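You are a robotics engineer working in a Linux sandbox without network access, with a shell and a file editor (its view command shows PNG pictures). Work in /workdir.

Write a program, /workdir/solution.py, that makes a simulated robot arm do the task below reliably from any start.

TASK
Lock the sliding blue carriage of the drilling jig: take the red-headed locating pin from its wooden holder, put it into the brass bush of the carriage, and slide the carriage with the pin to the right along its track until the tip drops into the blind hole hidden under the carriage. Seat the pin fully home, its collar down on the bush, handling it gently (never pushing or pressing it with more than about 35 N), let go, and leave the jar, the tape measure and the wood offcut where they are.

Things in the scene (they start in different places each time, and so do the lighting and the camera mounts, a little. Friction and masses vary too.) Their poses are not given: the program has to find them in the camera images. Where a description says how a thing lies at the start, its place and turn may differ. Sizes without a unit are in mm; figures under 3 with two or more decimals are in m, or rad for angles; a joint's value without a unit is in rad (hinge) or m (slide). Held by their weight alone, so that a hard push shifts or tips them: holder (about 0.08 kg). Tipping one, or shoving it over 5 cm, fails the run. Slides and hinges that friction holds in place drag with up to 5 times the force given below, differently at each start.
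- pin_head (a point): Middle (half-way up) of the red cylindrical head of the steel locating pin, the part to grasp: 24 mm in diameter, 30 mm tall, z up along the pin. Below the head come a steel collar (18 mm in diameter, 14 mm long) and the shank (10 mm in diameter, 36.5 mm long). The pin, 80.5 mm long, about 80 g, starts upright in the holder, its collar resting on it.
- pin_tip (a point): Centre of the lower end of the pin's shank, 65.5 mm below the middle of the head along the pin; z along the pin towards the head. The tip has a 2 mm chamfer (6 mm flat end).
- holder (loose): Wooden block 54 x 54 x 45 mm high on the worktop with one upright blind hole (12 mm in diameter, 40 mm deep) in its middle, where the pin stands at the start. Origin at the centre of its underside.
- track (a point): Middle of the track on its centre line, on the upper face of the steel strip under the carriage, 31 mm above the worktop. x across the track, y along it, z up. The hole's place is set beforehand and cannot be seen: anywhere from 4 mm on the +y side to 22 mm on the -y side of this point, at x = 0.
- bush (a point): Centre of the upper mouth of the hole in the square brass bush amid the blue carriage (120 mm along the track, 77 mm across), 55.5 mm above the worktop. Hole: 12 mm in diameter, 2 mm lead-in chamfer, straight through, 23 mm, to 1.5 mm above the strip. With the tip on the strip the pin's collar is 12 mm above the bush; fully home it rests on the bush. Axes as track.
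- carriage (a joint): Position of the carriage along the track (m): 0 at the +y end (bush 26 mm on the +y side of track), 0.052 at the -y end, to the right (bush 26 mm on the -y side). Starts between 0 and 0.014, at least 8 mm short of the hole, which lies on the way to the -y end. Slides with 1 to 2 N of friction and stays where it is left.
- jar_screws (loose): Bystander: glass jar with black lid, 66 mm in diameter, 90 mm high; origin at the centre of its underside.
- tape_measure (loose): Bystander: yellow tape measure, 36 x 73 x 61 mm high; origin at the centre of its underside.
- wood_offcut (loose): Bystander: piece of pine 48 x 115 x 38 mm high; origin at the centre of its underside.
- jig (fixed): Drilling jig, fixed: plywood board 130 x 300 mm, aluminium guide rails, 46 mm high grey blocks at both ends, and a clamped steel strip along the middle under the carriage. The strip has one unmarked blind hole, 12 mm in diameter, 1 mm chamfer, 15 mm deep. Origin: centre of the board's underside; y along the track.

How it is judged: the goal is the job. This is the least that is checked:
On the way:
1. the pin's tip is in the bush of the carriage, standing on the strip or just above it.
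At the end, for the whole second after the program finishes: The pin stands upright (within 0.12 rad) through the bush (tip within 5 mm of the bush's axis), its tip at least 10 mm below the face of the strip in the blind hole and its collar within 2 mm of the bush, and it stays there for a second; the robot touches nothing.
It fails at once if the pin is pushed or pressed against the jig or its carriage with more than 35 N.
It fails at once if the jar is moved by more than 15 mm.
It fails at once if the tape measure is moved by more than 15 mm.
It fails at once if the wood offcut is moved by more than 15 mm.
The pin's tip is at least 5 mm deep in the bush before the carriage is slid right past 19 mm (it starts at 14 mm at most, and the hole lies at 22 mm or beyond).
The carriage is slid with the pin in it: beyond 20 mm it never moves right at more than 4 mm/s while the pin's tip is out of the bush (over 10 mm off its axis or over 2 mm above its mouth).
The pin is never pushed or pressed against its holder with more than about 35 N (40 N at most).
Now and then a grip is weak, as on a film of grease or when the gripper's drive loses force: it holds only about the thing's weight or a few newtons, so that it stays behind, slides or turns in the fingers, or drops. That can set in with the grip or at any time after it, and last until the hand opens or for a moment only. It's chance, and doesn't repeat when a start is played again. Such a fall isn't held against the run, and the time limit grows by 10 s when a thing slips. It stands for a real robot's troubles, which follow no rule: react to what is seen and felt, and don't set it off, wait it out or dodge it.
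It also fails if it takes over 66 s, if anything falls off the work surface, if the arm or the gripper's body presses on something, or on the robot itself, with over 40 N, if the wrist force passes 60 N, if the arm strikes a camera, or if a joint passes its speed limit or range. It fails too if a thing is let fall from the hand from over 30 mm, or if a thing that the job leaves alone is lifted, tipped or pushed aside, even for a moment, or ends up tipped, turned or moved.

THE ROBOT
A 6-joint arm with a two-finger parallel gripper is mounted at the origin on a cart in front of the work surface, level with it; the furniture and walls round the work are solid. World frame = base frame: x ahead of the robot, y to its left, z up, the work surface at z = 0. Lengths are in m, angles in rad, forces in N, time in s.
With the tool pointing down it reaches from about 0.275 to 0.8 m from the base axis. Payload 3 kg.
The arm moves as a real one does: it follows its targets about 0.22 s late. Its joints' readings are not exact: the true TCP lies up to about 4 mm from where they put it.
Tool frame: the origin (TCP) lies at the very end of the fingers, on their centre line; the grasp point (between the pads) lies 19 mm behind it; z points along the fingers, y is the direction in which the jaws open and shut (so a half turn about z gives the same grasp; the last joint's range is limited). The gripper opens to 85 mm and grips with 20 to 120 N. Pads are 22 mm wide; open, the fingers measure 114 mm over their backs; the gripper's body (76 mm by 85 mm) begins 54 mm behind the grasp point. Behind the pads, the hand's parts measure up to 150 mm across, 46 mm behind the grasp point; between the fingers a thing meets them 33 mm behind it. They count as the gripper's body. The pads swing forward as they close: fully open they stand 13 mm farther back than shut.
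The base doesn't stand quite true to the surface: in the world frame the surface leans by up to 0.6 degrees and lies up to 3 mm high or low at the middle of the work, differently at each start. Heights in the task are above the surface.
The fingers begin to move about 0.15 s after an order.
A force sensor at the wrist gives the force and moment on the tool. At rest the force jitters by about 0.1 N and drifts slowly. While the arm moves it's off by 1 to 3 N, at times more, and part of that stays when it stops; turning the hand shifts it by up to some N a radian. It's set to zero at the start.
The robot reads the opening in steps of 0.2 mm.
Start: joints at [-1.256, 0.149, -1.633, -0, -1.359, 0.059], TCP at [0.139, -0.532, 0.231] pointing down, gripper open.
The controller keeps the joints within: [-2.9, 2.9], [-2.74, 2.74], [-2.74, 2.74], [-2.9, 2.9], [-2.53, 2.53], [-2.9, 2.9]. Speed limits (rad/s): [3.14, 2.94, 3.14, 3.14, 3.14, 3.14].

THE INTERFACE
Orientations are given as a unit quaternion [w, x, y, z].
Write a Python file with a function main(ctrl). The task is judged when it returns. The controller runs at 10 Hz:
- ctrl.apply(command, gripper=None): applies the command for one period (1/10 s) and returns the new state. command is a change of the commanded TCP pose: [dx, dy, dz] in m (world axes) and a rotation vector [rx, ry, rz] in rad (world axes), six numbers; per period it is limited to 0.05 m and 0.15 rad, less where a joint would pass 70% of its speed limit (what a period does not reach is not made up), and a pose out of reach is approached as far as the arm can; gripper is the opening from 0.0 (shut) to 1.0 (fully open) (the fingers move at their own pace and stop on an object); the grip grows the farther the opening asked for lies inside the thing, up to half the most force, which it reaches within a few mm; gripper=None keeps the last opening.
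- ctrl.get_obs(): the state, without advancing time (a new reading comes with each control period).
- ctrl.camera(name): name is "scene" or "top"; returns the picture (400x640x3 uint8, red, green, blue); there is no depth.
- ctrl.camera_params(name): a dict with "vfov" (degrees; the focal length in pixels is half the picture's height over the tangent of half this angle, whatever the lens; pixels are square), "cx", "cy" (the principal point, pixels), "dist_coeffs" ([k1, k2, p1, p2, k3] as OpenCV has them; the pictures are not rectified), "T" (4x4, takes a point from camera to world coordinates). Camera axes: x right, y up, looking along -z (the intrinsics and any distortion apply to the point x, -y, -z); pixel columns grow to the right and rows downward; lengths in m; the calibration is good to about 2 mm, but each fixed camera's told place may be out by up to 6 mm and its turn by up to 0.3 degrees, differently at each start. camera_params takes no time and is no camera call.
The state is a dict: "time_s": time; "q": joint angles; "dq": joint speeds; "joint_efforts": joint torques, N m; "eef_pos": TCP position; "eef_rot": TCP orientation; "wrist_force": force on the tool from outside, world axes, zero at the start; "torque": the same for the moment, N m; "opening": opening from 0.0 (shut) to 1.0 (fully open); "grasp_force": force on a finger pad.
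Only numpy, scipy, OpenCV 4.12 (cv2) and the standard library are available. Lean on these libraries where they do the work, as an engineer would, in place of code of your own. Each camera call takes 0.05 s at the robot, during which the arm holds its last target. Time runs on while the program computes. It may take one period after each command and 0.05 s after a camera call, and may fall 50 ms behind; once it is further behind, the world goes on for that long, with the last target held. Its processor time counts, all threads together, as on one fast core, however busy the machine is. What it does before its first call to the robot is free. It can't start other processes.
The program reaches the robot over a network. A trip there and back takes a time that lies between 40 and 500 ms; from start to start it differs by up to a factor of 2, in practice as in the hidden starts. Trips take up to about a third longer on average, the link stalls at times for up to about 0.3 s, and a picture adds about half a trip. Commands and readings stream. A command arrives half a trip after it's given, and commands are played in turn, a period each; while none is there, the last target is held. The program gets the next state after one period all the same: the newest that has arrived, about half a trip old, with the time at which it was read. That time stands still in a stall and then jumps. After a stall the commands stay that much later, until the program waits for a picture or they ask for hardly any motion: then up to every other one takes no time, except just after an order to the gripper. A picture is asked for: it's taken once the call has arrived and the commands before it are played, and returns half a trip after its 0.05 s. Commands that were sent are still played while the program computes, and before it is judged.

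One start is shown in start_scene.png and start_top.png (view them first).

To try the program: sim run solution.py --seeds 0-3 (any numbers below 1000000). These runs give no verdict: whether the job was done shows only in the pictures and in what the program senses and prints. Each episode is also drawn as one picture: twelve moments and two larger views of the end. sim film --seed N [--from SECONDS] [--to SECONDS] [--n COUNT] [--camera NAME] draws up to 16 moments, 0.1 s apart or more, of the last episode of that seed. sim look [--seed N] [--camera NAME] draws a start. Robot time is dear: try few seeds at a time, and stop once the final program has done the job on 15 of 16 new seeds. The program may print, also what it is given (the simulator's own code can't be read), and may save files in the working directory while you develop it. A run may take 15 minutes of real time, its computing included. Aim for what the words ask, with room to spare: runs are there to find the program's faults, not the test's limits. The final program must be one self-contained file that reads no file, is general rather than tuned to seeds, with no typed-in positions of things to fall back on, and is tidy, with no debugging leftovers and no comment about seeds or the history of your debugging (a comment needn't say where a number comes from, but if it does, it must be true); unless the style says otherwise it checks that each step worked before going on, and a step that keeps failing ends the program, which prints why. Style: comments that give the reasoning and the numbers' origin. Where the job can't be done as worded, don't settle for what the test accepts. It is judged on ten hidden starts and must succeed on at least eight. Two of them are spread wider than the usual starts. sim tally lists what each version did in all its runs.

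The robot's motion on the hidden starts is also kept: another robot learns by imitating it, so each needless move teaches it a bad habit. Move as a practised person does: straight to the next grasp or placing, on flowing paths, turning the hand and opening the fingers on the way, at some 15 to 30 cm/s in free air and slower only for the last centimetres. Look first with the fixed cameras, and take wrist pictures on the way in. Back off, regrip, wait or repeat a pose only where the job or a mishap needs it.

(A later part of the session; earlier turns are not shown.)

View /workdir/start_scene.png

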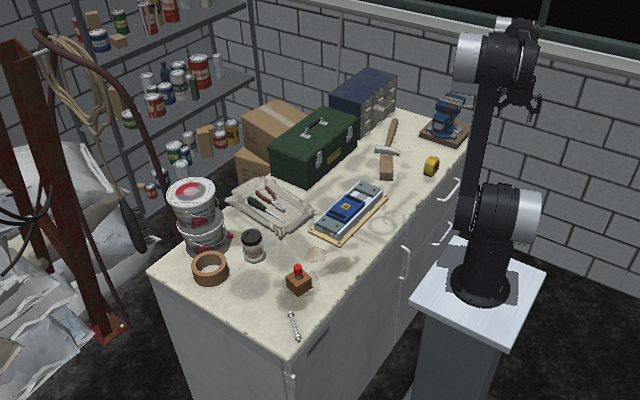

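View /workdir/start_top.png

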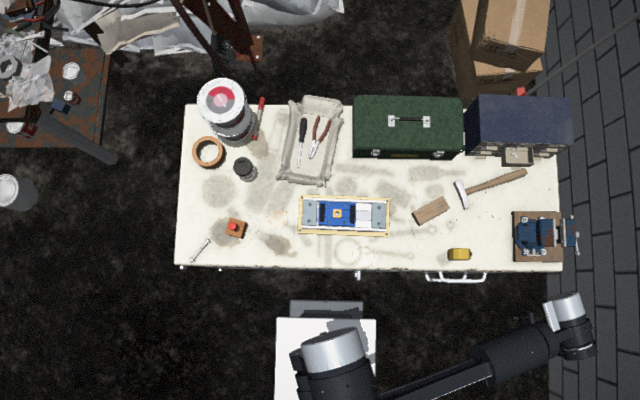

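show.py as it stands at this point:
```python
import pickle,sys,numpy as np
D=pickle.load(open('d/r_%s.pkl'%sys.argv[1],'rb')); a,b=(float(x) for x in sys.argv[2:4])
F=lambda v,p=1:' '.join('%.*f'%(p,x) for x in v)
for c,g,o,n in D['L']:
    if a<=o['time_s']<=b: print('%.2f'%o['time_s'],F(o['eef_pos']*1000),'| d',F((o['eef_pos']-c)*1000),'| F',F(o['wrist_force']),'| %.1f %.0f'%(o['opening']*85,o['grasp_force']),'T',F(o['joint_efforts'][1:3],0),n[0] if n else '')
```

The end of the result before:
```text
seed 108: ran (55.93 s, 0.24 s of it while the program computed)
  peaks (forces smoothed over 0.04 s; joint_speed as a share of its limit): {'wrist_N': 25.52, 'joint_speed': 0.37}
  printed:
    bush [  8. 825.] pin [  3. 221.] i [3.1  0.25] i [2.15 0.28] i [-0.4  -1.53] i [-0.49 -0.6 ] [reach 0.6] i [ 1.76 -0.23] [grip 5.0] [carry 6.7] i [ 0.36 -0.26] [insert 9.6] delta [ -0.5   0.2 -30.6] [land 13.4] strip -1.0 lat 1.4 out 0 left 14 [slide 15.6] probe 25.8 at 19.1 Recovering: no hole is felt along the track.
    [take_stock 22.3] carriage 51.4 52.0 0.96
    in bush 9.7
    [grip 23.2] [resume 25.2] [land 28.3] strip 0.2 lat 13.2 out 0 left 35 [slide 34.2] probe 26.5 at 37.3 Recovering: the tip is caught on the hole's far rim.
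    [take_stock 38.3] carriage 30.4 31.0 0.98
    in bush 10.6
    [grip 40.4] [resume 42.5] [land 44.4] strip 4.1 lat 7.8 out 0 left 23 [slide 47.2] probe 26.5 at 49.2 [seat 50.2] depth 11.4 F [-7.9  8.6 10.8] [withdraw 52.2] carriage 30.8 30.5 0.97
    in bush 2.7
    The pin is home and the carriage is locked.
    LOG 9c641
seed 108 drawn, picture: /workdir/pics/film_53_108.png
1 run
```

```bash
cd /workdir && cp d/r_9c641.pkl d/r_108b.pkl && python3 show.py 108b 13 22.3
```

```bash
cd /workdir && python3 show.py 108b 24.5 52.5
```

```text
13.06 534.6 26.4 94.8 | d 0.1 -0.3 12.4 | F -0.0 -0.4 -0.8 | 22.6 59 T -2 7 hurry_down
13.15 534.6 26.4 93.1 | d 0.1 -0.3 12.3 | F 0.4 -0.3 -1.0 | 22.6 59 T -2 7 hurry_down
13.25 534.6 26.4 90.4 | d 0.1 -0.3 10.3 | F -0.1 -0.8 -0.8 | 22.6 59 T -2 7 hurry_down
13.37 534.5 26.4 86.4 | d 0.0 -0.3 6.7 | F 0.1 -0.2 -1.0 | 22.6 59 T -4 7 hurry_down
13.46 534.4 26.4 83.8 | d -1.4 -0.4 0.7 | F -0.1 -0.3 -0.7 | 22.6 59 T -6 8 feel_down
13.55 534.4 26.3 82.1 | d -1.4 -0.4 -0.7 | F -0.2 -0.1 -1.1 | 22.6 59 T -6 7 feel_down
13.65 534.5 26.3 81.1 | d -1.3 -0.4 -1.3 | F 0.2 -0.2 -1.1 | 22.6 59 T -8 7 feel_down
13.77 534.7 26.4 80.8 | d -0.0 -0.3 1.7 | F 0.1 -0.3 -0.9 | 22.6 59 T -24 7 feel_down
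13.86 534.7 26.4 80.6 | d 0.0 -0.3 1.7 | F -0.1 -0.1 -0.9 | 22.6 59 T -35 7 feel_down
13.95 534.7 26.4 80.3 | d 0.1 -0.3 1.7 | F -0.1 -0.3 -1.0 | 22.6 59 T -40 7 feel_down
14.03 534.7 26.4 80.0 | d 0.1 -0.3 1.8 | F 0.1 -0.2 -0.7 | 22.6 59 T -36 7 feel_down
14.16 534.7 26.4 79.7 | d 0.1 -0.3 1.7 | F -0.1 -0.3 -0.7 | 22.6 59 T -35 7 feel_down
14.23 534.7 26.4 79.5 | d 0.1 -0.3 1.8 | F -0.0 -0.4 -0.9 | 22.6 59 T -35 7 feel_down
14.36 534.7 26.4 79.1 | d 0.1 -0.3 1.8 | F -0.1 -0.3 -0.7 | 22.6 59 T -35 7 feel_down
14.46 534.6 26.4 78.8 | d 0.1 -0.3 1.8 | F 0.1 -0.6 -0.7 | 22.6 59 T -34 7 feel_down
14.56 534.6 26.4 78.5 | d 0.1 -0.3 1.8 | F 0.1 -0.5 -0.6 | 22.6 59 T -34 7 feel_down
14.65 534.7 26.0 78.3 | d 0.2 -0.7 1.9 | F -0.0 -0.5 -0.9 | 22.6 59 T -34 7 feel_down
14.77 534.7 26.0 78.0 | d 0.2 -0.7 1.8 | F 0.2 -0.4 -0.9 | 22.6 59 T -34 7 feel_down
14.87 534.7 26.0 77.7 | d 0.2 -0.7 1.8 | F -0.1 -0.1 -1.1 | 22.6 59 T -33 7 feel_down
14.96 534.7 25.9 77.4 | d 0.2 -0.7 1.9 | F -0.1 -0.1 -1.1 | 22.6 59 T -33 7 feel_down
15.05 534.7 26.0 77.2 | d 0.2 -0.7 1.9 | F -0.2 -0.1 -1.2 | 22.6 59 T -33 7 feel_down
15.16 534.7 26.0 76.9 | d 0.2 -0.7 1.9 | F -0.1 -0.1 -0.8 | 22.6 59 T -32 7 feel_down
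15.27 534.6 25.9 76.5 | d 0.2 -0.7 1.9 | F -0.1 -0.1 -0.9 | 22.6 59 T -31 7 feel_down
15.37 534.6 26.0 76.3 | d 0.2 -0.7 2.0 | F -0.3 -0.3 1.9 | 22.6 59 T -31 7 feel_down
15.47 534.7 25.9 76.2 | d 0.3 -0.7 2.0 | F -1.2 -0.7 5.6 | 22.6 59 T -30 5 feel_down
15.55 534.7 25.9 76.2 | d -0.3 -0.8 0.2 | F -1.9 -1.1 9.6 | 22.6 60 T -30 4 land
15.66 534.8 26.0 76.1 | d -0.2 -0.5 0.2 | F -2.8 -1.4 13.5 | 22.6 60 T -30 3 drag
15.76 534.9 25.9 76.0 | d -0.1 0.1 0.2 | F -3.6 -1.5 16.4 | 22.6 60 T -33 2 drag
15.86 534.9 25.9 76.0 | d -0.0 1.0 0.1 | F -3.9 -1.7 17.6 | 22.6 60 T -40 2 drag
15.96 534.9 25.9 76.0 | d 0.0 1.9 0.1 | F -4.3 -1.6 18.8 | 22.6 60 T -43 2 drag
16.06 534.9 25.9 76.0 | d 0.1 2.8 -0.0 | F -4.3 -1.7 19.7 | 22.6 61 T -45 1 drag
16.17 534.9 25.9 76.1 | d 0.0 3.7 -0.0 | F -3.4 -1.4 15.2 | 22.6 60 T -41 3 drag
16.24 534.8 25.9 76.1 | d 0.1 4.6 -0.0 | F -3.0 -1.4 14.6 | 22.6 60 T -42 3 drag
16.32 534.8 26.0 76.1 | d 0.1 5.5 -0.0 | F -2.8 -1.2 14.1 | 22.6 60 T -42 3 drag
16.43 534.8 26.0 76.1 | d 0.1 6.4 -0.0 | F -2.3 -0.9 13.0 | 22.6 60 T -43 3 drag
16.57 534.7 26.0 76.1 | d 0.2 7.3 0.0 | F -2.0 -0.8 12.4 | 22.6 60 T -43 3 drag
16.64 534.7 25.9 76.1 | d 0.2 8.2 0.0 | F -1.9 -0.7 12.1 | 22.6 60 T -43 3 drag
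16.77 534.9 25.2 76.1 | d 0.4 8.4 0.0 | F -0.9 2.5 11.2 | 22.6 60 T -43 3 drag
16.86 535.0 24.7 76.1 | d 0.6 8.8 0.0 | F -1.5 5.3 11.0 | 22.6 60 T -43 3 drag
16.96 534.9 24.0 76.1 | d 0.6 9.0 0.0 | F -1.2 5.1 11.0 | 22.6 60 T -43 3 drag
17.07 534.8 23.0 76.1 | d 0.6 8.9 0.0 | F -0.8 5.1 10.4 | 22.6 60 T -43 3 drag
17.16 534.8 22.2 76.1 | d 0.6 9.0 0.0 | F -0.4 5.2 10.4 | 22.6 60 T -43 3 drag
17.23 534.7 21.5 76.1 | d 0.6 9.2 0.0 | F -0.5 5.0 10.1 | 22.6 60 T -43 3 drag
17.36 534.6 20.4 76.1 | d 0.6 8.9 0.1 | F -0.4 5.0 10.2 | 22.6 60 T -43 3 drag
17.46 534.6 19.5 76.1 | d 0.6 8.9 0.1 | F -0.2 5.0 10.3 | 22.6 60 T -43 3 drag
17.56 534.5 18.6 76.1 | d 0.6 8.9 0.1 | F -0.1 5.3 10.2 | 22.6 60 T -43 3 drag
17.65 534.4 17.7 76.1 | d 0.6 9.0 0.1 | F -0.2 5.4 10.1 | 22.6 60 T -43 3 drag
17.77 534.3 16.7 76.1 | d 0.5 8.8 0.1 | F -0.4 5.0 10.5 | 22.6 60 T -43 2 drag
17.86 534.4 15.8 76.1 | d 0.7 8.9 0.1 | F -1.5 5.4 11.8 | 22.6 60 T -43 3 drag
17.97 534.3 14.9 76.1 | d 0.6 8.8 0.1 | F -1.0 5.5 11.3 | 22.6 60 T -43 3 drag
18.07 534.2 13.9 76.1 | d 0.6 8.8 0.1 | F -1.2 5.5 11.3 | 22.6 60 T -43 3 drag
18.15 534.1 13.2 76.1 | d 0.6 9.0 0.1 | F -1.1 5.3 11.4 | 22.6 60 T -43 3 drag
18.26 534.1 12.2 76.1 | d 0.6 8.8 0.1 | F -1.2 5.6 11.0 | 22.6 60 T -43 3 drag
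18.37 534.0 11.2 76.1 | d 0.6 8.8 0.1 | F -0.5 5.3 11.0 | 22.6 60 T -43 3 drag
18.45 533.9 10.5 76.1 | d 0.6 8.9 0.1 | F -1.0 4.9 10.4 | 22.6 60 T -43 3 drag
18.55 533.9 9.5 76.0 | d 0.6 8.9 0.1 | F -0.7 4.8 10.3 | 22.6 60 T -43 3 drag
18.67 533.7 8.4 76.0 | d 0.5 8.7 0.0 | F -0.7 4.6 9.6 | 22.6 60 T -44 3 drag
18.77 533.6 7.5 75.9 | d 0.5 8.6 -0.0 | F -0.5 4.7 9.1 | 22.6 60 T -44 3 drag
18.86 533.6 6.7 75.8 | d 0.5 8.7 -0.1 | F -1.0 4.7 8.5 | 22.6 60 T -44 4 drag
18.96 533.2 5.6 75.4 | d 0.2 8.5 -0.5 | F 0.5 2.6 1.0 | 22.6 59 T -46 6 drag
19.07 532.9 3.5 74.9 | d -0.1 6.4 -0.9 | F 1.0 3.1 0.7 | 22.6 59 T -53 6 drag
19.16 532.8 1.2 75.1 | d -0.2 4.1 -0.3 | F 0.9 3.0 -3.5 | 22.6 59 T -51 7 feel_down
19.27 532.8 -0.9 75.7 | d -0.2 2.0 0.8 | F -1.7 5.0 0.7 | 22.6 59 T -49 7 feel_down
19.37 532.9 -2.3 76.1 | d -0.0 0.6 1.6 | F -2.0 3.3 -0.8 | 22.6 59 T -49 6 feel_down
19.46 532.8 -3.0 76.1 | d -0.1 -0.0 2.1 | F -1.1 3.8 1.8 | 22.6 59 T -49 7 feel_down
19.57 532.9 -3.3 76.1 | d -0.0 -0.4 2.5 | F -2.1 3.6 5.1 | 22.6 59 T -47 6 feel_down
19.63 532.9 -3.3 76.0 | d 0.0 -0.4 2.6 | F -3.0 3.8 7.3 | 22.6 60 T -46 5 feel_down
19.76 532.9 -3.4 75.9 | d 0.1 -0.4 2.6 | F -4.2 3.7 11.5 | 22.6 60 T -43 4 feel_down
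19.85 533.0 -3.4 75.9 | d 0.2 -0.4 2.8 | F -5.0 3.6 14.6 | 22.6 60 T -42 4 feel_down
19.96 533.1 -3.4 75.8 | d 0.2 -0.2 2.7 | F -5.7 3.4 16.7 | 22.6 60 T -41 3 drag
20.07 533.1 -3.4 75.8 | d 0.3 0.4 2.6 | F -6.2 3.3 18.4 | 22.6 61 T -40 3 drag
20.16 533.1 -3.4 75.8 | d 0.3 1.3 2.5 | F -6.5 3.3 19.6 | 22.6 61 T -39 2 drag
20.25 533.2 -3.5 75.8 | d 0.4 2.2 2.4 | F -6.7 3.7 19.9 | 22.6 61 T -39 2 drag
20.36 533.2 -3.7 75.8 | d 0.5 2.8 2.3 | F -6.5 5.3 19.7 | 22.6 61 T -39 2 drag
20.46 533.3 -4.0 75.8 | d 0.6 3.4 2.3 | F -6.1 7.2 19.1 | 22.6 61 T -39 2 drag
20.56 533.2 -4.6 75.8 | d 0.6 3.7 2.2 | F -6.1 7.2 19.1 | 22.6 61 T -40 2 drag
20.67 533.2 -5.5 75.8 | d 0.6 3.7 2.1 | F -5.7 7.4 18.4 | 22.6 61 T -40 2 drag
20.76 533.1 -6.3 75.8 | d 0.5 3.8 2.1 | F -5.2 7.8 17.7 | 22.6 61 T -40 2 drag
20.86 533.0 -7.2 75.9 | d 0.5 3.8 2.1 | F -5.0 7.5 16.4 | 22.6 60 T -41 3 drag
20.96 533.0 -8.1 75.9 | d 0.6 3.8 2.1 | F -5.9 7.5 16.9 | 22.6 60 T -41 3 drag
21.06 532.9 -9.0 75.9 | d 0.5 3.8 2.0 | F -5.0 7.6 16.0 | 22.6 60 T -41 3 drag
21.15 532.9 -9.9 75.9 | d 0.5 3.8 2.0 | F -5.2 7.4 15.5 | 22.6 60 T -41 3 drag
21.27 532.8 -10.9 75.9 | d 0.5 3.7 2.0 | F -5.2 7.6 15.1 | 22.6 60 T -41 3 drag
21.35 532.7 -11.7 75.9 | d 0.5 3.8 2.0 | F -5.4 7.4 15.0 | 22.6 60 T -42 3 drag
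21.44 532.6 -12.5 75.9 | d 0.5 3.8 2.0 | F -4.9 6.9 14.6 | 22.6 60 T -42 3 drag
21.55 532.5 -13.6 75.9 | d 0.5 3.7 2.0 | F -4.4 7.2 14.2 | 22.6 60 T -42 3 drag
21.66 532.5 -14.5 75.9 | d 0.5 3.6 2.1 | F -4.5 7.1 14.4 | 22.6 60 T -42 3 drag
21.76 532.4 -15.5 75.8 | d 0.4 3.6 2.0 | F -4.7 6.8 14.5 | 22.6 60 T -42 3 drag
21.85 532.3 -16.3 75.8 | d 0.4 3.7 2.0 | F -4.8 6.9 14.2 | 22.6 60 T -42 3 drag
21.93 532.3 -17.1 75.9 | d 0.5 3.8 2.0 | F -4.8 6.8 14.0 | 22.6 60 T -42 3 drag
22.06 532.2 -18.2 75.8 | d 0.4 3.6 2.0 | F -4.4 7.1 14.3 | 22.6 60 T -42 3 drag
22.16 532.2 -19.1 75.9 | d 0.4 3.6 2.0 | F -4.4 7.5 13.8 | 22.6 60 T -42 3 drag
22.26 532.0 -20.0 75.8 | d 0.4 3.6 2.0 | F -4.3 7.0 13.6 | 22.6 60 T -42 3 drag
```

```text
24.52 529.9 -21.9 74.4 | d -1.0 -2.3 -2.1 | F -0.1 -0.1 0.5 | 55.0 0 T -34 28 grip
24.62 529.8 -21.9 74.3 | d -1.0 -2.3 -2.1 | F -1.2 -0.1 -0.4 | 55.0 0 T -34 28 grip
24.72 529.8 -21.9 74.3 | d -1.0 -2.3 -2.1 | F -0.3 -0.1 -0.6 | 55.0 0 T -34 28 close
24.82 529.8 -21.9 74.3 | d -1.0 -2.3 -2.1 | F 0.1 -0.1 -0.2 | 55.0 0 T -39 28 close
24.91 529.8 -21.4 74.3 | d -1.1 -1.9 -2.2 | F -0.3 -0.5 -0.3 | 55.0 0 T -48 28 close
25.02 529.9 -20.6 74.4 | d -1.0 -1.0 -2.0 | F -0.0 -0.3 -0.4 | 43.2 0 T -53 28 close
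25.10 530.2 -20.2 75.2 | d -0.7 -0.6 -1.3 | F -0.3 -0.2 -0.2 | 31.9 0 T -50 28 close
25.23 530.6 -19.1 76.2 | d -0.3 0.4 -0.3 | F -0.4 1.8 -2.2 | 22.9 59 T -50 28 close
25.32 530.7 -19.1 76.5 | d -5.5 0.6 -6.8 | F -0.7 2.0 -2.6 | 22.9 59 T -51 28 resume
25.39 530.8 -19.1 76.6 | d -5.4 0.6 -8.3 | F -0.7 1.9 -2.4 | 22.9 59 T -51 28 resume
25.51 530.9 -19.1 77.0 | d -5.3 0.6 -10.2 | F -1.4 1.9 -2.4 | 22.9 59 T -55 33 resume
25.62 532.1 -19.1 79.5 | d 0.2 0.5 -3.8 | F -3.3 2.6 -4.4 | 22.9 59 T -54 33 resume
25.72 533.1 -19.0 82.3 | d 1.3 0.5 -1.3 | F -6.3 2.8 -5.8 | 22.9 59 T -54 35 resume
25.80 533.2 -19.0 83.9 | d 1.4 0.5 0.3 | F -6.4 2.3 -5.3 | 22.9 59 T -51 35 resume
25.92 532.7 -19.1 84.5 | d 0.8 0.5 0.9 | F -4.1 2.4 -4.7 | 22.9 59 T -52 32 resume
26.02 532.3 -19.1 84.5 | d 0.5 0.2 0.9 | F -3.4 2.3 -3.9 | 22.9 59 T -51 30 resume
26.11 532.3 -19.0 84.5 | d 0.4 -0.5 0.9 | F -3.5 2.4 -3.8 | 22.9 59 T -51 30 resume
26.22 532.2 -19.1 84.5 | d 0.2 -1.8 0.9 | F -3.3 2.4 -3.7 | 22.9 59 T -50 29 resume
26.32 532.2 -19.0 84.5 | d 0.1 -3.6 0.9 | F -3.1 2.3 -3.7 | 22.9 59 T -50 29 resume
26.43 532.2 -19.1 84.5 | d -0.1 -5.9 0.9 | F -3.2 2.3 -3.7 | 22.9 59 T -49 28 resume
26.51 532.2 -18.5 84.6 | d -0.3 -8.1 0.9 | F -3.8 -2.0 -1.1 | 22.6 58 T -48 28 resume
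26.62 532.3 -17.6 84.6 | d -0.4 -10.2 1.0 | F -3.5 -3.0 -2.4 | 22.6 59 T -46 28 resume
26.72 532.3 -15.6 84.6 | d -0.6 -11.2 1.0 | F -3.4 -2.9 -1.6 | 22.6 58 T -44 29 resume
26.82 532.4 -12.8 84.6 | d -0.7 -11.4 1.0 | F -3.1 -2.7 -1.7 | 22.6 58 T -41 30 resume
26.92 532.5 -10.1 84.6 | d -0.9 -11.8 1.0 | F -3.1 -3.1 -1.5 | 22.6 58 T -37 31 resume
27.02 532.5 -6.9 84.6 | d -1.0 -11.6 1.0 | F -2.6 -3.4 -1.3 | 22.6 58 T -32 33 resume
27.09 532.7 -4.8 84.8 | d -1.1 -12.6 1.1 | F -2.6 -3.4 -2.9 | 22.6 59 T -28 33 resume
27.20 533.2 -1.5 85.2 | d -0.8 -12.3 1.5 | F -3.7 -2.6 -4.6 | 22.6 59 T -21 34 resume
27.31 533.6 1.8 85.5 | d -0.6 -12.0 1.8 | F -4.6 -2.7 -4.8 | 22.6 59 T -13 34 resume
27.43 533.9 5.3 85.9 | d -0.5 -11.1 2.2 | F -4.1 -2.7 -4.7 | 22.6 59 T -6 35 resume
27.50 534.2 7.6 86.1 | d -0.4 -11.0 2.5 | F -4.5 -2.8 -4.5 | 22.6 59 T -4 34 resume
27.62 534.6 11.1 86.0 | d -0.1 -9.2 2.4 | F -5.8 -2.4 -1.0 | 22.6 59 T -6 33 resume
27.71 534.8 13.7 86.1 | d 0.1 -7.7 2.4 | F -6.3 -2.6 -0.3 | 22.6 59 T -5 33 resume
27.82 535.1 16.7 86.1 | d 0.3 -5.4 2.4 | F -5.9 -2.9 -0.8 | 22.6 59 T -5 33 resume
27.90 535.0 18.3 86.1 | d 0.2 -4.0 2.4 | F -5.2 -2.3 -1.3 | 22.6 59 T -5 33 resume
28.02 535.2 20.3 86.1 | d 0.4 -2.0 2.5 | F -5.5 -3.0 -0.7 | 22.6 59 T -6 33 resume
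28.11 535.3 21.2 86.1 | d 0.4 -1.1 2.4 | F -4.8 -2.9 -1.1 | 22.6 59 T -5 33 resume
28.23 535.3 22.0 86.1 | d 0.5 -0.4 2.5 | F -5.1 -2.8 -1.1 | 22.6 59 T -5 33 resume
28.32 535.4 22.3 86.1 | d 0.5 -0.1 2.5 | F -5.2 -2.7 -0.7 | 22.6 59 T -5 33 resume
28.42 535.3 22.4 86.1 | d -0.8 0.0 -0.9 | F -5.2 -2.8 -0.9 | 22.6 59 T -5 33 feel_down
28.52 535.3 22.4 86.1 | d -0.8 0.0 -0.6 | F -5.1 -2.7 -0.9 | 22.6 59 T -5 33 feel_down
28.60 535.4 22.5 86.1 | d -0.8 0.1 -0.3 | F -5.2 -2.8 -0.9 | 22.6 59 T -11 33 feel_down
28.73 535.4 22.5 86.1 | d 0.4 0.1 3.0 | F -5.1 -2.8 -0.9 | 22.6 59 T -28 31 feel_down
28.81 535.3 22.5 86.1 | d 0.4 0.2 3.3 | F -5.1 -2.7 -0.9 | 22.6 59 T -33 30 feel_down
28.91 535.4 22.5 86.1 | d 0.4 0.2 3.6 | F -5.2 -2.9 -0.7 | 22.6 59 T -29 29 feel_down
29.00 535.4 22.5 86.1 | d 0.4 0.2 3.9 | F -5.2 -2.7 -0.8 | 22.6 59 T -19 27 feel_down
29.12 535.3 22.5 86.1 | d 0.4 0.2 4.2 | F -5.1 -2.7 -0.8 | 22.6 59 T -13 25 feel_down
29.22 535.3 22.5 86.1 | d 0.4 0.2 4.5 | F -5.1 -2.7 -0.9 | 22.6 59 T -12 24 feel_down
29.29 535.3 22.5 86.1 | d 0.4 0.2 4.8 | F -5.2 -2.7 -0.8 | 22.6 59 T -11 23 feel_down
29.43 535.4 22.5 86.1 | d 0.5 0.2 5.1 | F -5.1 -2.6 -0.9 | 22.6 59 T -11 20 feel_down
29.50 535.4 22.5 86.1 | d 0.5 0.2 5.4 | F -5.0 -2.7 -0.9 | 22.6 59 T -11 19 feel_down
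29.62 535.7 22.6 86.1 | d 0.9 0.3 5.7 | F -6.7 -2.4 0.1 | 22.6 59 T -11 17 feel_down
29.69 535.9 22.6 86.1 | d 1.0 0.3 6.0 | F -7.1 -2.4 0.5 | 22.6 59 T -11 16 feel_down
29.81 536.1 22.6 86.1 | d 1.3 0.3 6.3 | F -7.7 -2.5 1.1 | 22.6 59 T -11 14 feel_down
29.92 536.3 22.6 86.1 | d 1.5 0.3 6.6 | F -8.6 -2.3 1.4 | 22.6 59 T -11 13 feel_down
30.02 536.6 22.7 86.1 | d 1.8 0.4 6.9 | F -9.5 -0.1 0.3 | 22.6 59 T -11 11 feel_down
30.10 536.8 22.7 86.1 | d 2.0 0.4 7.2 | F -9.9 -0.5 0.7 | 22.6 58 T -10 10 feel_down
30.23 536.7 22.7 85.8 | d 2.0 0.4 7.2 | F -10.5 -1.0 6.6 | 22.6 59 T -10 10 feel_down
30.32 536.8 22.7 85.6 | d 2.0 0.4 7.3 | F -10.6 -1.4 7.5 | 22.6 59 T -10 9 feel_down
30.42 536.8 22.7 85.4 | d 2.1 0.4 7.4 | F -10.8 -1.1 7.2 | 22.6 59 T -10 9 feel_down
30.52 536.7 22.7 85.0 | d 2.0 0.4 7.4 | F -10.6 -1.3 7.3 | 22.6 59 T -10 10 feel_down
30.60 536.7 22.7 84.8 | d 2.0 0.4 7.4 | F -10.9 -1.2 7.2 | 22.6 59 T -10 10 feel_down
30.73 536.7 22.7 84.4 | d 2.0 0.4 7.3 | F -10.8 -1.2 7.8 | 22.6 59 T -10 10 feel_down
30.82 536.7 22.7 84.2 | d 2.0 0.4 7.2 | F -10.7 -1.1 7.7 | 22.6 59 T -10 10 feel_down
30.92 536.7 22.7 83.9 | d 2.0 0.4 7.1 | F -11.1 -1.1 7.3 | 22.6 59 T -10 10 feel_down
31.02 536.6 22.7 83.6 | d 2.0 0.4 7.1 | F -11.1 -0.8 7.9 | 22.6 59 T -10 10 feel_down
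31.12 536.6 22.7 83.3 | d 2.0 0.4 7.0 | F -11.1 -0.8 7.7 | 22.6 59 T -10 10 feel_down
31.22 536.6 22.7 83.2 | d 2.0 0.4 7.2 | F -10.9 -0.8 7.7 | 22.6 59 T -10 9 feel_down
31.30 536.6 22.7 83.0 | d 2.0 0.4 7.3 | F -11.0 -0.8 7.9 | 22.6 59 T -10 10 feel_down
31.41 536.6 22.7 82.7 | d 2.0 0.4 7.2 | F -11.0 -0.7 7.8 | 22.6 59 T -9 10 feel_down
31.52 536.6 22.7 82.5 | d 2.0 0.4 7.2 | F -11.0 -0.5 7.6 | 22.6 59 T -9 10 feel_down
31.62 536.6 22.7 82.3 | d 2.0 0.4 7.3 | F -11.2 -0.5 8.0 | 22.6 59 T -9 10 feel_down
31.73 536.5 22.7 82.0 | d 2.0 0.4 7.2 | F -11.0 -0.5 8.0 | 22.6 59 T -9 9 feel_down
31.82 536.6 22.7 81.8 | d 2.0 0.4 7.1 | F -11.1 -0.5 7.9 | 22.6 59 T -9 10 feel_down
31.92 536.5 22.7 81.5 | d 2.0 0.4 6.9 | F -11.1 -0.2 7.6 | 22.6 59 T -9 10 feel_down
32.01 536.5 22.7 81.3 | d 2.0 0.4 7.1 | F -11.2 -0.4 8.1 | 22.6 59 T -9 10 feel_down
32.11 536.5 22.7 81.1 | d 2.0 0.4 7.0 | F -11.2 -0.3 7.9 | 22.6 59 T -9 10 feel_down
32.23 536.5 22.7 80.9 | d 2.0 0.4 7.1 | F -11.3 -0.5 8.0 | 22.6 59 T -9 10 feel_down
32.33 536.5 22.7 80.7 | d 2.0 0.4 7.1 | F -11.4 -0.4 8.0 | 22.6 59 T -9 10 feel_down
32.42 536.5 22.7 80.5 | d 2.0 0.4 7.2 | F -11.4 -0.1 7.7 | 22.6 59 T -9 10 feel_down
32.52 536.4 22.7 80.3 | d 2.0 0.4 7.3 | F -11.2 -0.4 7.5 | 22.6 59 T -8 10 feel_down
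32.61 536.4 22.7 80.1 | d 2.0 0.4 7.4 | F -11.4 -0.2 8.1 | 22.6 59 T -8 10 feel_down
32.73 536.4 22.7 79.8 | d 2.0 0.4 7.3 | F -11.4 -0.3 8.1 | 22.6 59 T -8 10 feel_down
32.83 536.4 22.7 79.6 | d 2.0 0.4 7.1 | F -11.5 -0.1 7.6 | 22.6 59 T -8 10 feel_down
32.92 536.4 22.7 79.3 | d 2.0 0.4 7.2 | F -11.3 -0.2 7.9 | 22.6 59 T -8 10 feel_down
33.02 536.4 22.7 79.1 | d 2.0 0.4 7.3 | F -11.6 -0.1 7.9 | 22.6 59 T -8 10 feel_down
33.11 536.4 22.7 78.9 | d 2.0 0.4 7.4 | F -11.8 -0.2 8.0 | 22.6 59 T -8 10 feel_down
33.22 536.4 22.7 78.7 | d 2.0 0.4 7.5 | F -11.8 -0.0 8.0 | 22.6 59 T -8 10 feel_down
33.32 536.3 22.7 78.4 | d 2.0 0.4 7.5 | F -11.5 0.1 7.9 | 22.6 59 T -8 10 feel_down
33.42 536.3 22.7 78.2 | d 2.0 0.4 7.5 | F -11.8 0.2 7.9 | 22.6 59 T -7 10 feel_down
33.52 536.3 22.8 77.9 | d 2.0 0.5 7.5 | F -11.8 -2.3 7.7 | 22.6 59 T -7 10 feel_down
33.61 536.2 23.0 77.6 | d 2.0 0.7 7.6 | F -11.2 -2.1 7.7 | 22.6 59 T -7 10 feel_down
33.71 536.2 23.1 77.3 | d 2.0 0.8 7.6 | F -11.6 -2.0 8.2 | 22.6 59 T -7 10 feel_down
33.83 536.2 23.1 77.0 | d 2.0 0.8 7.4 | F -11.7 -1.9 7.7 | 22.6 59 T -7 10 feel_down
33.92 536.2 23.2 76.7 | d 2.0 0.9 7.4 | F -11.8 -2.1 8.0 | 22.6 59 T -7 10 feel_down
34.02 536.2 23.2 76.5 | d 2.0 0.8 7.5 | F -12.0 -2.3 9.3 | 22.6 59 T -6 10 feel_down
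34.12 536.3 23.2 76.4 | d 2.1 0.9 7.6 | F -12.7 -2.4 12.2 | 22.6 59 T -6 8 feel_down
34.22 536.4 23.2 76.3 | d 0.5 0.8 3.2 | F -13.3 -2.5 15.3 | 22.6 59 T -6 8 land
34.33 536.5 23.1 76.3 | d 0.7 1.0 3.2 | F -14.1 -0.1 18.1 | 22.6 60 T -6 7 drag
34.42 536.6 23.4 76.1 | d 0.8 1.9 2.9 | F -13.9 0.3 18.9 | 22.6 58 T -18 7 drag
34.51 536.6 23.4 76.1 | d 0.8 2.8 2.9 | F -14.0 -0.1 18.8 | 22.6 58 T -31 6 drag
34.61 536.5 23.4 76.0 | d 0.8 3.7 2.8 | F -14.0 -0.1 18.7 | 22.6 58 T -39 6 drag
34.72 536.6 23.4 76.1 | d 0.9 4.6 2.8 | F -14.0 -0.1 18.7 | 22.6 58 T -43 6 drag
34.82 536.6 23.4 76.1 | d 0.9 5.5 2.7 | F -14.0 -0.2 18.8 | 22.6 58 T -45 5 drag
34.91 536.5 23.4 76.0 | d 0.9 6.4 2.6 | F -14.0 -0.2 18.7 | 22.6 58 T -47 4 drag
35.02 536.4 23.4 76.1 | d 0.9 7.3 2.6 | F -13.0 0.6 16.9 | 22.6 58 T -42 7 drag
35.10 536.4 23.4 76.1 | d 0.9 8.2 2.6 | F -12.6 0.6 15.9 | 22.6 58 T -42 7 drag
35.19 536.4 23.4 76.1 | d 0.9 9.1 2.6 | F -12.5 0.7 14.9 | 22.6 58 T -43 7 drag
35.33 536.3 23.4 76.1 | d 0.9 9.9 2.6 | F -12.3 2.4 14.0 | 22.6 58 T -44 7 drag
35.41 536.4 22.9 76.1 | d 1.1 10.4 2.6 | F -12.5 5.2 13.5 | 22.6 59 T -44 7 drag
35.52 536.3 22.1 76.1 | d 1.0 10.5 2.6 | F -12.0 5.0 13.1 | 22.6 59 T -44 7 drag
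35.61 536.2 21.3 76.1 | d 1.0 10.6 2.6 | F -11.9 4.8 13.2 | 22.6 59 T -44 7 drag
35.72 536.1 20.3 76.1 | d 1.0 10.5 2.6 | F -12.1 5.1 13.3 | 22.6 59 T -44 7 drag
35.82 536.1 19.4 76.1 | d 1.0 10.5 2.6 | F -11.4 5.4 13.5 | 22.6 59 T -44 7 drag
35.92 536.0 18.4 76.1 | d 1.0 10.3 2.6 | F -11.7 5.0 13.0 | 22.6 59 T -44 7 drag
36.02 536.0 17.5 76.1 | d 1.1 10.4 2.6 | F -11.9 5.0 13.4 | 22.6 59 T -44 7 drag
36.11 535.9 16.7 76.1 | d 1.0 10.4 2.6 | F -11.9 4.9 13.0 | 22.6 59 T -44 7 drag
36.23 535.8 15.6 76.0 | d 1.0 10.3 2.6 | F -11.4 5.1 13.0 | 22.6 59 T -44 7 drag
36.32 535.8 14.7 76.1 | d 1.0 10.3 2.6 | F -11.9 5.1 13.0 | 22.6 59 T -44 7 drag
36.40 535.7 14.0 76.0 | d 1.0 10.4 2.5 | F -11.5 5.1 12.7 | 22.6 59 T -44 7 drag
36.52 535.6 12.8 76.0 | d 1.0 10.1 2.6 | F -11.6 5.0 12.4 | 22.6 59 T -44 8 drag
36.58 535.5 12.3 76.0 | d 1.0 10.6 2.5 | F -11.7 4.8 12.3 | 22.6 59 T -44 8 drag
36.58 535.5 12.3 76.0 | d 1.1 11.5 2.5 | F -11.7 4.8 12.3 | 22.6 59 T -44 8 drag
36.80 535.3 10.2 75.9 | d 0.9 9.4 2.5 | F -11.2 4.0 11.6 | 22.6 59 T -45 8 drag
36.92 535.2 9.4 75.8 | d 0.8 9.5 2.4 | F -11.1 4.2 11.1 | 22.6 58 T -45 8 drag
37.02 535.1 8.8 75.7 | d 0.8 9.7 2.3 | F -11.0 3.8 9.5 | 22.6 58 T -46 8 drag
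37.11 535.1 8.1 75.5 | d 0.8 10.0 2.1 | F -11.4 3.3 8.3 | 22.6 58 T -46 9 drag
37.23 534.9 7.1 75.4 | d 0.7 9.9 2.0 | F -11.4 3.7 7.7 | 22.6 58 T -47 9 drag
37.31 534.9 6.3 75.3 | d 0.7 9.8 2.0 | F -11.1 3.4 8.3 | 22.6 58 T -48 9 drag
37.42 534.8 5.4 75.2 | d 0.7 8.8 2.0 | F -10.6 3.4 7.4 | 22.6 58 T -49 9 feel_down
37.52 534.7 4.4 75.1 | d 0.6 7.8 2.4 | F -10.6 3.8 7.9 | 22.6 58 T -49 9 feel_down
37.62 534.6 3.6 75.0 | d 0.5 7.1 2.7 | F -10.6 4.5 8.0 | 22.6 58 T -50 9 feel_down
37.72 534.8 3.3 75.0 | d 0.7 6.7 3.2 | F -11.4 5.8 10.2 | 22.6 59 T -50 8 feel_down
37.83 534.8 3.2 74.9 | d 0.8 6.7 3.2 | F -12.0 6.6 12.8 | 22.6 59 T -50 7 feel_down
37.92 534.9 3.2 74.9 | d 0.8 6.7 3.3 | F -12.1 6.4 11.8 | 22.6 59 T -45 8 feel_down
38.00 534.9 3.2 74.8 | d 0.9 6.6 3.4 | F -12.6 6.4 14.2 | 22.6 59 T -43 8 feel_down
38.11 534.9 3.2 74.7 | d 0.9 6.7 3.4 | F -13.1 6.7 15.6 | 22.6 60 T -43 7 feel_down
38.22 535.0 3.2 74.6 | d 1.0 6.6 3.5 | F -13.2 6.8 16.7 | 22.6 60 T -42 7 feel_down
38.33 535.0 3.2 74.5 | d 1.0 6.6 3.6 | F -13.3 7.0 17.4 | 22.6 60 T -42 7 feel_down
38.41 535.1 3.2 74.5 | d 1.1 6.7 3.5 | F -13.7 7.0 18.4 | 22.6 60 T -42 6 open
38.52 535.1 3.2 74.4 | d 1.1 6.7 3.4 | F -13.8 7.3 19.3 | 22.6 60 T -41 6 open
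38.60 535.2 3.2 74.4 | d 1.2 6.7 3.4 | F -14.0 7.2 19.9 | 22.6 60 T -41 6 open
38.72 536.7 3.1 74.2 | d 2.7 6.5 3.3 | F 0.1 0.6 0.7 | 28.6 0 T -41 7 open
38.81 537.9 2.1 73.7 | d 3.9 5.6 2.7 | F 0.1 -0.2 -0.2 | 42.0 0 T -47 5 take_stock
38.92 535.3 -0.2 71.7 | d 1.3 3.2 0.7 | F -0.4 -0.1 -0.2 | 55.0 0 T -53 7 take_stock
39.02 534.7 -1.8 71.4 | d 0.7 1.7 0.5 | F 0.1 -0.2 -0.1 | 55.0 0 T -49 7 take_stock
39.12 534.6 -2.8 71.7 | d 0.6 0.6 0.7 | F -0.2 -0.5 -0.2 | 55.0 0 T -48 7 take_stock
39.22 534.4 -3.4 71.8 | d 0.4 0.1 0.8 | F 0.0 -0.0 -0.3 | 55.0 0 T -48 7 take_stock
39.32 534.4 -3.5 71.7 | d 0.4 -0.0 0.8 | F 0.0 0.2 -0.2 | 55.0 0 T -42 9 take_stock
39.39 534.4 -3.5 71.7 | d 0.4 -0.0 0.8 | F -0.2 -0.5 0.1 | 55.0 0 T -36 13 take_stock
39.52 534.5 -3.8 71.8 | d 0.5 -0.4 0.9 | F 0.0 0.0 -0.2 | 55.0 0 T -20 22 take_stock
39.62 533.4 -4.3 71.8 | d -0.6 -0.8 0.9 | F -0.1 -0.0 -0.3 | 55.0 0 T -2 32 take_stock
39.71 533.0 -4.5 72.6 | d -1.0 -1.0 1.6 | F 0.3 0.5 0.3 | 55.0 0 T 1 30 take_stock
39.83 533.4 -4.5 72.9 | d -0.7 -1.1 2.0 | F -0.4 1.0 -0.9 | 55.0 0 T -2 29 take_stock
39.90 533.4 -4.5 72.9 | d -0.6 -1.0 1.9 | F -0.2 0.3 -0.7 | 55.0 0 T -3 29 take_stock
40.02 533.4 -4.5 72.9 | d -0.6 -1.1 1.9 | F -0.3 0.1 -0.3 | 55.0 0 T -4 29 take_stock
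40.10 533.4 -4.5 72.9 | d -0.6 -1.1 1.9 | F 0.3 0.5 -0.7 | 55.0 0 T -4 29 take_stock
40.60 534.1 -4.5 72.0 | d 0.6 -2.6 0.6 | F -0.2 -0.4 -0.1 | 55.0 0 T -5 29 grip
40.67 534.1 -4.4 71.7 | d 1.6 -5.5 -1.8 | F -0.1 0.0 0.1 | 55.0 0 T -5 29 grip
40.80 533.9 -3.8 71.6 | d 1.5 -5.2 -4.3 | F 0.0 -0.0 0.1 | 55.0 0 T -7 29 grip
40.90 533.6 -3.7 71.6 | d 1.2 -5.1 -4.9 | F -0.0 0.1 0.1 | 55.0 0 T -18 27 grip
40.99 533.0 -3.7 71.6 | d 0.6 -5.1 -4.9 | F 0.1 -0.3 0.1 | 55.0 0 T -36 25 grip
41.08 532.1 -3.7 71.5 | d -0.3 -5.1 -5.0 | F 0.2 -0.2 0.4 | 55.0 0 T -55 25 grip
41.19 531.5 -3.7 72.4 | d -0.8 -5.1 -4.1 | F 0.4 -0.0 0.3 | 55.0 0 T -50 25 grip
41.28 531.4 -3.7 73.0 | d -0.9 -5.1 -3.4 | F 0.0 -1.1 0.0 | 55.0 0 T -49 25 grip
41.39 531.4 -3.2 73.4 | d -1.0 -4.6 -3.1 | F 0.1 -1.3 -0.4 | 55.0 0 T -49 25 grip
41.49 531.4 -3.0 73.5 | d -1.0 -4.4 -3.0 | F -0.4 0.5 -0.8 | 55.0 0 T -50 25 grip
41.60 531.4 -3.0 73.6 | d -1.0 -4.4 -2.9 | F -0.2 -0.9 0.5 | 55.0 0 T -50 25 grip
41.69 531.4 -3.0 73.6 | d -1.0 -4.4 -2.9 | F 0.6 -0.8 0.3 | 55.0 0 T -50 25 grip
41.80 531.4 -3.0 73.7 | d -0.9 -4.4 -2.8 | F -0.2 -0.9 -0.0 | 55.0 0 T -50 25 grip
41.89 531.4 -3.0 73.7 | d -0.9 -4.4 -2.8 | F 0.2 -0.3 0.1 | 55.0 0 T -50 25 grip
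41.99 531.4 -3.0 73.7 | d -0.9 -4.4 -2.8 | F 0.5 0.1 -0.3 | 55.0 0 T -50 25 close
42.10 531.5 -3.0 73.8 | d -0.9 -4.4 -2.7 | F 0.4 -0.3 -0.3 | 55.0 0 T -53 25 close
42.19 531.8 -1.9 74.7 | d -0.6 -3.3 -1.8 | F 0.5 -0.2 -0.5 | 55.0 0 T -51 24 close
42.27 532.2 -0.7 75.7 | d -0.2 -2.1 -0.8 | F 0.0 -0.4 -0.6 | 49.2 0 T -49 23 close
42.39 532.6 0.4 76.7 | d 0.2 -1.0 0.2 | F -0.2 -0.4 0.2 | 31.9 0 T -49 23 close
42.49 532.7 1.9 77.0 | d 0.3 0.5 0.5 | F 0.4 4.8 -0.3 | 22.9 59 T -49 22 close
42.60 532.7 2.2 77.0 | d -5.0 0.8 -6.4 | F 0.3 3.4 -1.2 | 22.9 59 T -50 22 resume
42.70 532.7 2.2 77.0 | d -5.0 0.8 -7.9 | F 0.2 3.2 -1.2 | 22.9 59 T -51 21 resume
42.80 532.7 2.2 77.2 | d -5.0 0.8 -10.1 | F 0.4 3.1 -2.5 | 22.9 59 T -56 25 resume
42.88 533.2 2.2 78.5 | d -0.1 0.8 -4.9 | F -1.0 2.1 -2.4 | 22.9 59 T -53 32 resume
42.99 534.2 2.2 81.5 | d 0.9 0.8 -2.1 | F -2.5 -1.1 -3.2 | 22.6 59 T -51 32 resume
43.08 534.8 2.2 83.9 | d 1.5 0.8 0.3 | F -3.9 -2.1 -4.1 | 22.6 59 T -50 32 resume
43.19 534.6 2.0 84.6 | d 1.2 0.5 0.9 | F -3.0 0.4 -2.7 | 22.6 60 T -50 32 resume
43.28 534.3 1.9 84.6 | d 0.9 -0.2 0.9 | F -2.1 1.0 -2.1 | 22.6 60 T -49 31 resume
43.40 534.0 1.8 84.6 | d 0.6 -1.6 0.9 | F -1.5 1.2 -1.6 | 22.6 60 T -48 30 resume
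43.48 534.0 1.7 84.6 | d 0.4 -3.6 1.0 | F -1.5 1.3 -1.4 | 22.6 61 T -47 30 resume
43.58 533.9 1.6 84.6 | d 0.1 -6.0 1.0 | F -1.2 1.5 -1.2 | 22.6 61 T -46 30 resume
43.68 533.8 1.6 84.6 | d -0.1 -8.4 1.0 | F -1.1 1.6 -1.1 | 22.6 61 T -44 30 resume
43.79 533.7 2.3 84.7 | d -0.3 -9.5 1.0 | F -0.9 -2.7 -0.8 | 22.6 59 T -41 31 resume
43.89 533.8 4.1 84.7 | d -0.4 -8.8 1.1 | F -0.5 -3.1 -1.1 | 22.6 59 T -37 33 resume
44.00 534.1 6.8 85.1 | d -0.0 -6.5 1.4 | F -1.5 -3.2 -3.7 | 22.6 59 T -31 31 resume
44.09 534.3 9.0 85.3 | d 0.2 -4.4 1.6 | F -1.4 -2.8 -3.6 | 22.6 59 T -27 32 resume
44.20 534.5 10.9 85.5 | d 0.3 -2.5 1.8 | F -1.7 -2.8 -3.1 | 22.6 59 T -21 32 resume
44.29 534.5 11.9 85.7 | d 0.4 -1.5 2.0 | F -1.7 -2.9 -3.5 | 22.6 59 T -16 32 resume
44.38 534.6 12.4 85.7 | d 0.4 -1.0 2.1 | F -1.8 -2.7 -3.3 | 22.6 59 T -11 32 resume
44.49 534.6 12.6 85.8 | d -0.9 -0.8 -1.2 | F -1.8 -2.8 -3.4 | 22.6 59 T -5 32 feel_down
44.59 534.6 12.7 85.8 | d -0.9 -0.7 -0.9 | F -1.9 -2.8 -3.3 | 22.6 59 T -0 32 feel_down
44.69 534.7 12.7 85.6 | d -0.8 -0.7 -0.8 | F -2.2 -2.9 0.2 | 22.6 59 T -8 30 feel_down
44.79 534.8 12.7 85.6 | d 0.4 -0.6 2.5 | F -2.2 -2.9 -0.3 | 22.6 59 T -21 29 feel_down
44.89 534.7 12.8 85.6 | d 0.4 -0.6 2.8 | F -2.2 -3.0 -0.2 | 22.6 59 T -30 27 feel_down
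45.00 534.7 12.8 85.6 | d 0.4 -0.6 3.1 | F -2.3 -3.0 -0.3 | 22.6 59 T -30 23 feel_down
45.09 534.7 12.8 85.6 | d 0.4 -0.6 3.4 | F -2.3 -2.8 -0.2 | 22.6 59 T -26 20 feel_down
45.20 535.3 12.9 85.6 | d 1.0 -0.5 3.7 | F -3.9 -2.5 0.3 | 22.6 59 T -23 15 feel_down
45.29 535.7 12.9 85.6 | d 1.5 -0.5 4.0 | F -5.1 -2.7 1.3 | 22.6 59 T -22 11 feel_down
45.38 536.0 12.9 85.6 | d 1.7 -0.4 4.3 | F -5.9 -2.7 1.2 | 22.6 59 T -21 9 feel_down
45.48 536.2 12.9 85.6 | d 1.9 -0.4 4.6 | F -6.4 -2.8 1.8 | 22.6 59 T -21 8 feel_down
45.59 536.2 12.9 85.3 | d 2.0 -0.4 4.6 | F -6.5 -2.4 4.1 | 22.6 59 T -20 9 feel_down
45.69 536.1 12.9 85.0 | d 1.9 -0.5 4.6 | F -6.4 -2.6 4.3 | 22.6 59 T -20 8 feel_down
45.79 536.2 12.9 84.7 | d 2.0 -0.5 4.6 | F -6.5 -2.5 4.5 | 22.6 59 T -20 8 feel_down
45.89 536.1 12.9 84.4 | d 2.0 -0.4 4.6 | F -6.5 -2.4 4.5 | 22.6 59 T -20 8 feel_down
45.99 536.1 13.0 84.1 | d 2.0 -0.4 4.6 | F -6.6 -2.3 4.7 | 22.6 59 T -20 8 feel_down
46.09 536.1 12.9 83.8 | d 2.0 -0.4 4.6 | F -6.6 -2.2 4.5 | 22.6 59 T -20 8 feel_down
46.19 536.1 12.9 83.5 | d 2.0 -0.5 4.6 | F -6.8 -2.4 4.7 | 22.6 59 T -20 8 feel_down
46.28 536.0 12.9 83.2 | d 1.9 -0.5 4.6 | F -6.9 -2.2 4.9 | 22.6 59 T -20 8 feel_down
46.39 536.0 12.9 82.9 | d 2.0 -0.4 4.6 | F -7.0 -1.9 4.6 | 22.6 59 T -20 8 feel_down
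46.50 536.0 12.9 82.6 | d 1.9 -0.4 4.6 | F -7.0 -2.0 4.8 | 22.6 60 T -20 8 feel_down
46.59 536.0 12.9 82.3 | d 1.9 -0.4 4.6 | F -6.9 -1.6 4.7 | 22.6 60 T -20 8 feel_down
46.69 536.0 12.9 82.0 | d 1.9 -0.4 4.6 | F -6.8 -1.6 4.9 | 22.6 60 T -20 8 feel_down
46.80 535.9 12.9 81.7 | d 1.9 -0.4 4.6 | F -6.8 -1.6 4.9 | 22.6 60 T -20 8 feel_down
46.89 535.9 12.9 81.4 | d 1.9 -0.4 4.6 | F -7.0 -1.9 5.1 | 22.6 60 T -20 8 feel_down
46.99 535.9 12.9 81.2 | d 1.9 -0.5 4.7 | F -7.1 -1.8 6.0 | 22.6 60 T -19 8 feel_down
47.10 536.0 12.9 81.0 | d 2.0 -0.4 4.8 | F -7.6 -2.3 9.7 | 22.6 60 T -19 7 feel_down
47.20 536.1 12.9 81.0 | d 1.1 -0.5 1.9 | F -8.4 -2.4 13.1 | 22.6 60 T -19 6 land
47.29 536.3 12.9 80.9 | d 1.2 -0.2 1.9 | F -9.0 -2.6 16.5 | 22.6 61 T -19 5 drag
47.38 536.4 12.9 80.9 | d 1.4 0.4 1.8 | F -9.8 -2.9 19.4 | 22.6 61 T -25 4 drag
47.49 536.4 12.9 80.9 | d 1.5 1.3 1.7 | F -10.0 -3.2 21.2 | 22.6 61 T -37 4 drag
47.60 536.5 12.9 80.8 | d 1.6 2.2 1.6 | F -10.3 -3.1 22.4 | 22.6 61 T -41 3 drag
47.67 536.5 12.9 80.8 | d 1.6 3.1 1.5 | F -10.3 -3.1 22.9 | 22.6 61 T -43 3 drag
47.80 536.4 12.9 80.9 | d 1.5 4.0 1.3 | F -9.4 -2.8 18.2 | 22.6 61 T -41 5 drag
47.90 536.3 12.9 80.9 | d 1.5 4.9 1.3 | F -9.2 -2.4 16.9 | 22.6 61 T -41 5 drag
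48.00 536.3 12.9 80.9 | d 1.5 5.8 1.3 | F -8.7 -2.6 15.7 | 22.6 61 T -42 5 drag
48.09 536.2 12.9 80.9 | d 1.5 6.7 1.3 | F -8.5 -2.2 14.9 | 22.6 61 T -43 5 drag
48.20 536.2 12.9 80.9 | d 1.6 7.6 1.4 | F -8.1 -2.1 14.1 | 22.6 60 T -43 5 drag
48.30 536.2 12.9 80.9 | d 1.6 8.5 1.4 | F -7.9 -2.0 13.7 | 22.6 60 T -43 5 drag
48.39 536.2 12.6 80.9 | d 1.7 9.1 1.4 | F -7.8 2.7 13.1 | 22.6 62 T -43 5 drag
48.49 536.2 12.1 80.9 | d 1.8 9.5 1.3 | F -7.6 5.0 12.5 | 22.6 64 T -44 5 drag
48.60 536.2 11.3 80.9 | d 1.8 9.6 1.3 | F -7.3 4.8 12.5 | 22.6 64 T -44 5 drag
48.69 536.1 10.5 80.9 | d 1.7 9.6 1.3 | F -7.3 4.9 12.0 | 22.6 64 T -44 6 drag
48.78 536.0 9.6 80.8 | d 1.7 9.7 1.3 | F -7.4 4.6 11.9 | 22.6 64 T -44 6 drag
48.89 535.9 8.6 80.8 | d 1.6 9.6 1.2 | F -7.4 4.0 11.1 | 22.6 64 T -44 6 drag
48.99 535.7 7.6 80.7 | d 1.6 9.5 1.1 | F -7.0 4.0 10.3 | 22.6 63 T -45 6 drag
49.08 535.5 6.8 80.5 | d 1.5 9.6 1.0 | F -7.2 3.2 7.8 | 22.6 63 T -45 7 drag
49.18 535.1 5.7 80.1 | d 1.1 9.2 0.6 | F -6.2 3.2 4.2 | 22.6 62 T -46 8 drag
49.29 535.1 4.7 80.0 | d 1.1 8.1 0.9 | F -6.7 2.7 4.8 | 22.6 62 T -47 8 feel_down
49.40 535.0 3.7 79.9 | d 1.1 7.2 1.3 | F -6.9 2.8 4.9 | 22.6 62 T -48 8 feel_down
49.48 535.0 3.0 79.8 | d 1.0 6.5 1.7 | F -6.5 3.1 5.1 | 22.6 62 T -48 8 feel_down
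49.60 535.0 2.5 79.5 | d 1.0 6.0 1.8 | F -6.9 3.0 5.3 | 22.6 62 T -48 8 feel_down
49.70 534.9 2.3 79.2 | d 1.0 5.8 1.9 | F -6.7 3.6 6.1 | 22.6 62 T -48 8 feel_down
49.79 534.9 2.3 78.8 | d 1.0 5.8 2.0 | F -6.8 3.9 5.1 | 22.6 62 T -48 8 feel_down
49.89 534.9 2.3 78.3 | d 1.0 5.8 2.0 | F -6.6 4.4 4.8 | 22.6 63 T -48 8 feel_down
50.00 534.8 2.5 77.8 | d 1.0 6.0 1.9 | F -6.2 2.7 4.1 | 22.6 62 T -48 8 feel_down
50.08 534.8 2.5 77.4 | d 1.0 6.0 2.0 | F -6.1 3.6 4.3 | 22.6 62 T -48 8 feel_down
50.20 534.8 2.5 76.9 | d 1.0 6.0 1.9 | F -6.2 3.8 4.2 | 22.6 62 T -48 8 feel_down
50.30 534.7 2.5 76.5 | d 1.0 6.0 2.1 | F -6.3 4.3 4.3 | 22.6 62 T -48 8 feel_down
50.39 534.7 2.5 76.1 | d 1.0 6.0 2.3 | F -6.5 4.3 4.4 | 22.6 62 T -48 8 feel_down
50.49 534.7 2.5 75.6 | d 1.0 6.0 2.4 | F -6.5 4.2 4.5 | 22.6 63 T -48 8 feel_down
50.60 534.7 2.6 75.1 | d 1.0 6.0 2.4 | F -6.3 4.7 4.4 | 22.6 63 T -48 8 feel_down
50.70 534.7 2.6 74.5 | d 1.1 6.0 2.5 | F -6.4 4.9 4.8 | 22.6 63 T -48 8 feel_down
50.79 534.6 2.6 74.0 | d 1.0 6.0 2.6 | F -6.2 4.9 4.7 | 22.6 63 T -47 8 feel_down
50.88 534.6 2.6 73.4 | d 1.0 6.0 2.6 | F -6.7 5.8 4.5 | 22.6 63 T -47 8 feel_down
50.98 534.5 2.6 72.9 | d 1.0 6.0 2.7 | F -6.5 5.9 4.6 | 22.6 63 T -47 8 feel_down
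51.08 534.5 2.6 72.3 | d 1.0 6.0 2.6 | F -6.5 6.1 4.5 | 22.6 64 T -47 8 feel_down
51.20 534.5 2.6 71.6 | d 1.0 6.0 2.2 | F -6.7 6.6 4.6 | 22.6 64 T -47 8 feel_down
51.28 534.5 2.6 71.1 | d 1.0 6.0 2.0 | F -6.4 7.0 4.5 | 22.6 64 T -47 8 feel_down
51.38 534.4 2.6 70.5 | d 1.0 6.1 1.7 | F -6.5 7.7 5.0 | 22.6 64 T -47 8 feel_down
51.50 534.4 2.6 70.0 | d 1.0 6.1 1.4 | F -6.6 8.0 4.9 | 22.6 64 T -46 8 feel_down
51.60 534.4 2.6 69.7 | d 1.0 6.1 1.4 | F -6.8 8.4 5.7 | 22.6 64 T -46 8 feel_down
51.69 534.5 2.6 69.6 | d 1.1 6.1 1.5 | F -7.4 8.2 8.3 | 22.6 65 T -46 7 feel_down
51.79 534.5 2.6 69.5 | d 1.2 6.0 1.5 | F -7.9 8.3 10.8 | 22.6 65 T -46 6 feel_down
51.88 534.6 2.6 69.4 | d 1.2 6.1 1.4 | F -8.7 8.4 13.9 | 22.6 65 T -46 5 open
51.99 534.7 2.6 69.3 | d 1.3 6.1 1.4 | F -9.6 8.4 16.7 | 22.6 65 T -46 5 open
52.09 534.7 2.6 69.2 | d 1.3 6.1 1.3 | F -9.9 8.6 18.8 | 22.6 65 T -46 4 open
52.18 535.6 2.5 69.0 | d 2.2 6.0 1.0 | F 0.2 0.2 -0.0 | 29.8 0 T -45 7 open
52.28 535.8 1.9 68.4 | d 2.4 5.3 -0.1 | F -0.4 -0.5 0.1 | 44.6 0 T -53 6 withdraw
52.40 534.7 -0.2 68.0 | d 1.3 3.2 -3.6 | F -0.4 -0.4 0.1 | 55.0 0 T -50 7 withdraw
52.49 534.4 -1.6 68.4 | d 1.0 1.8 -10.2 | F -0.3 0.0 0.3 | 55.0 0 T -48 7 withdraw
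```

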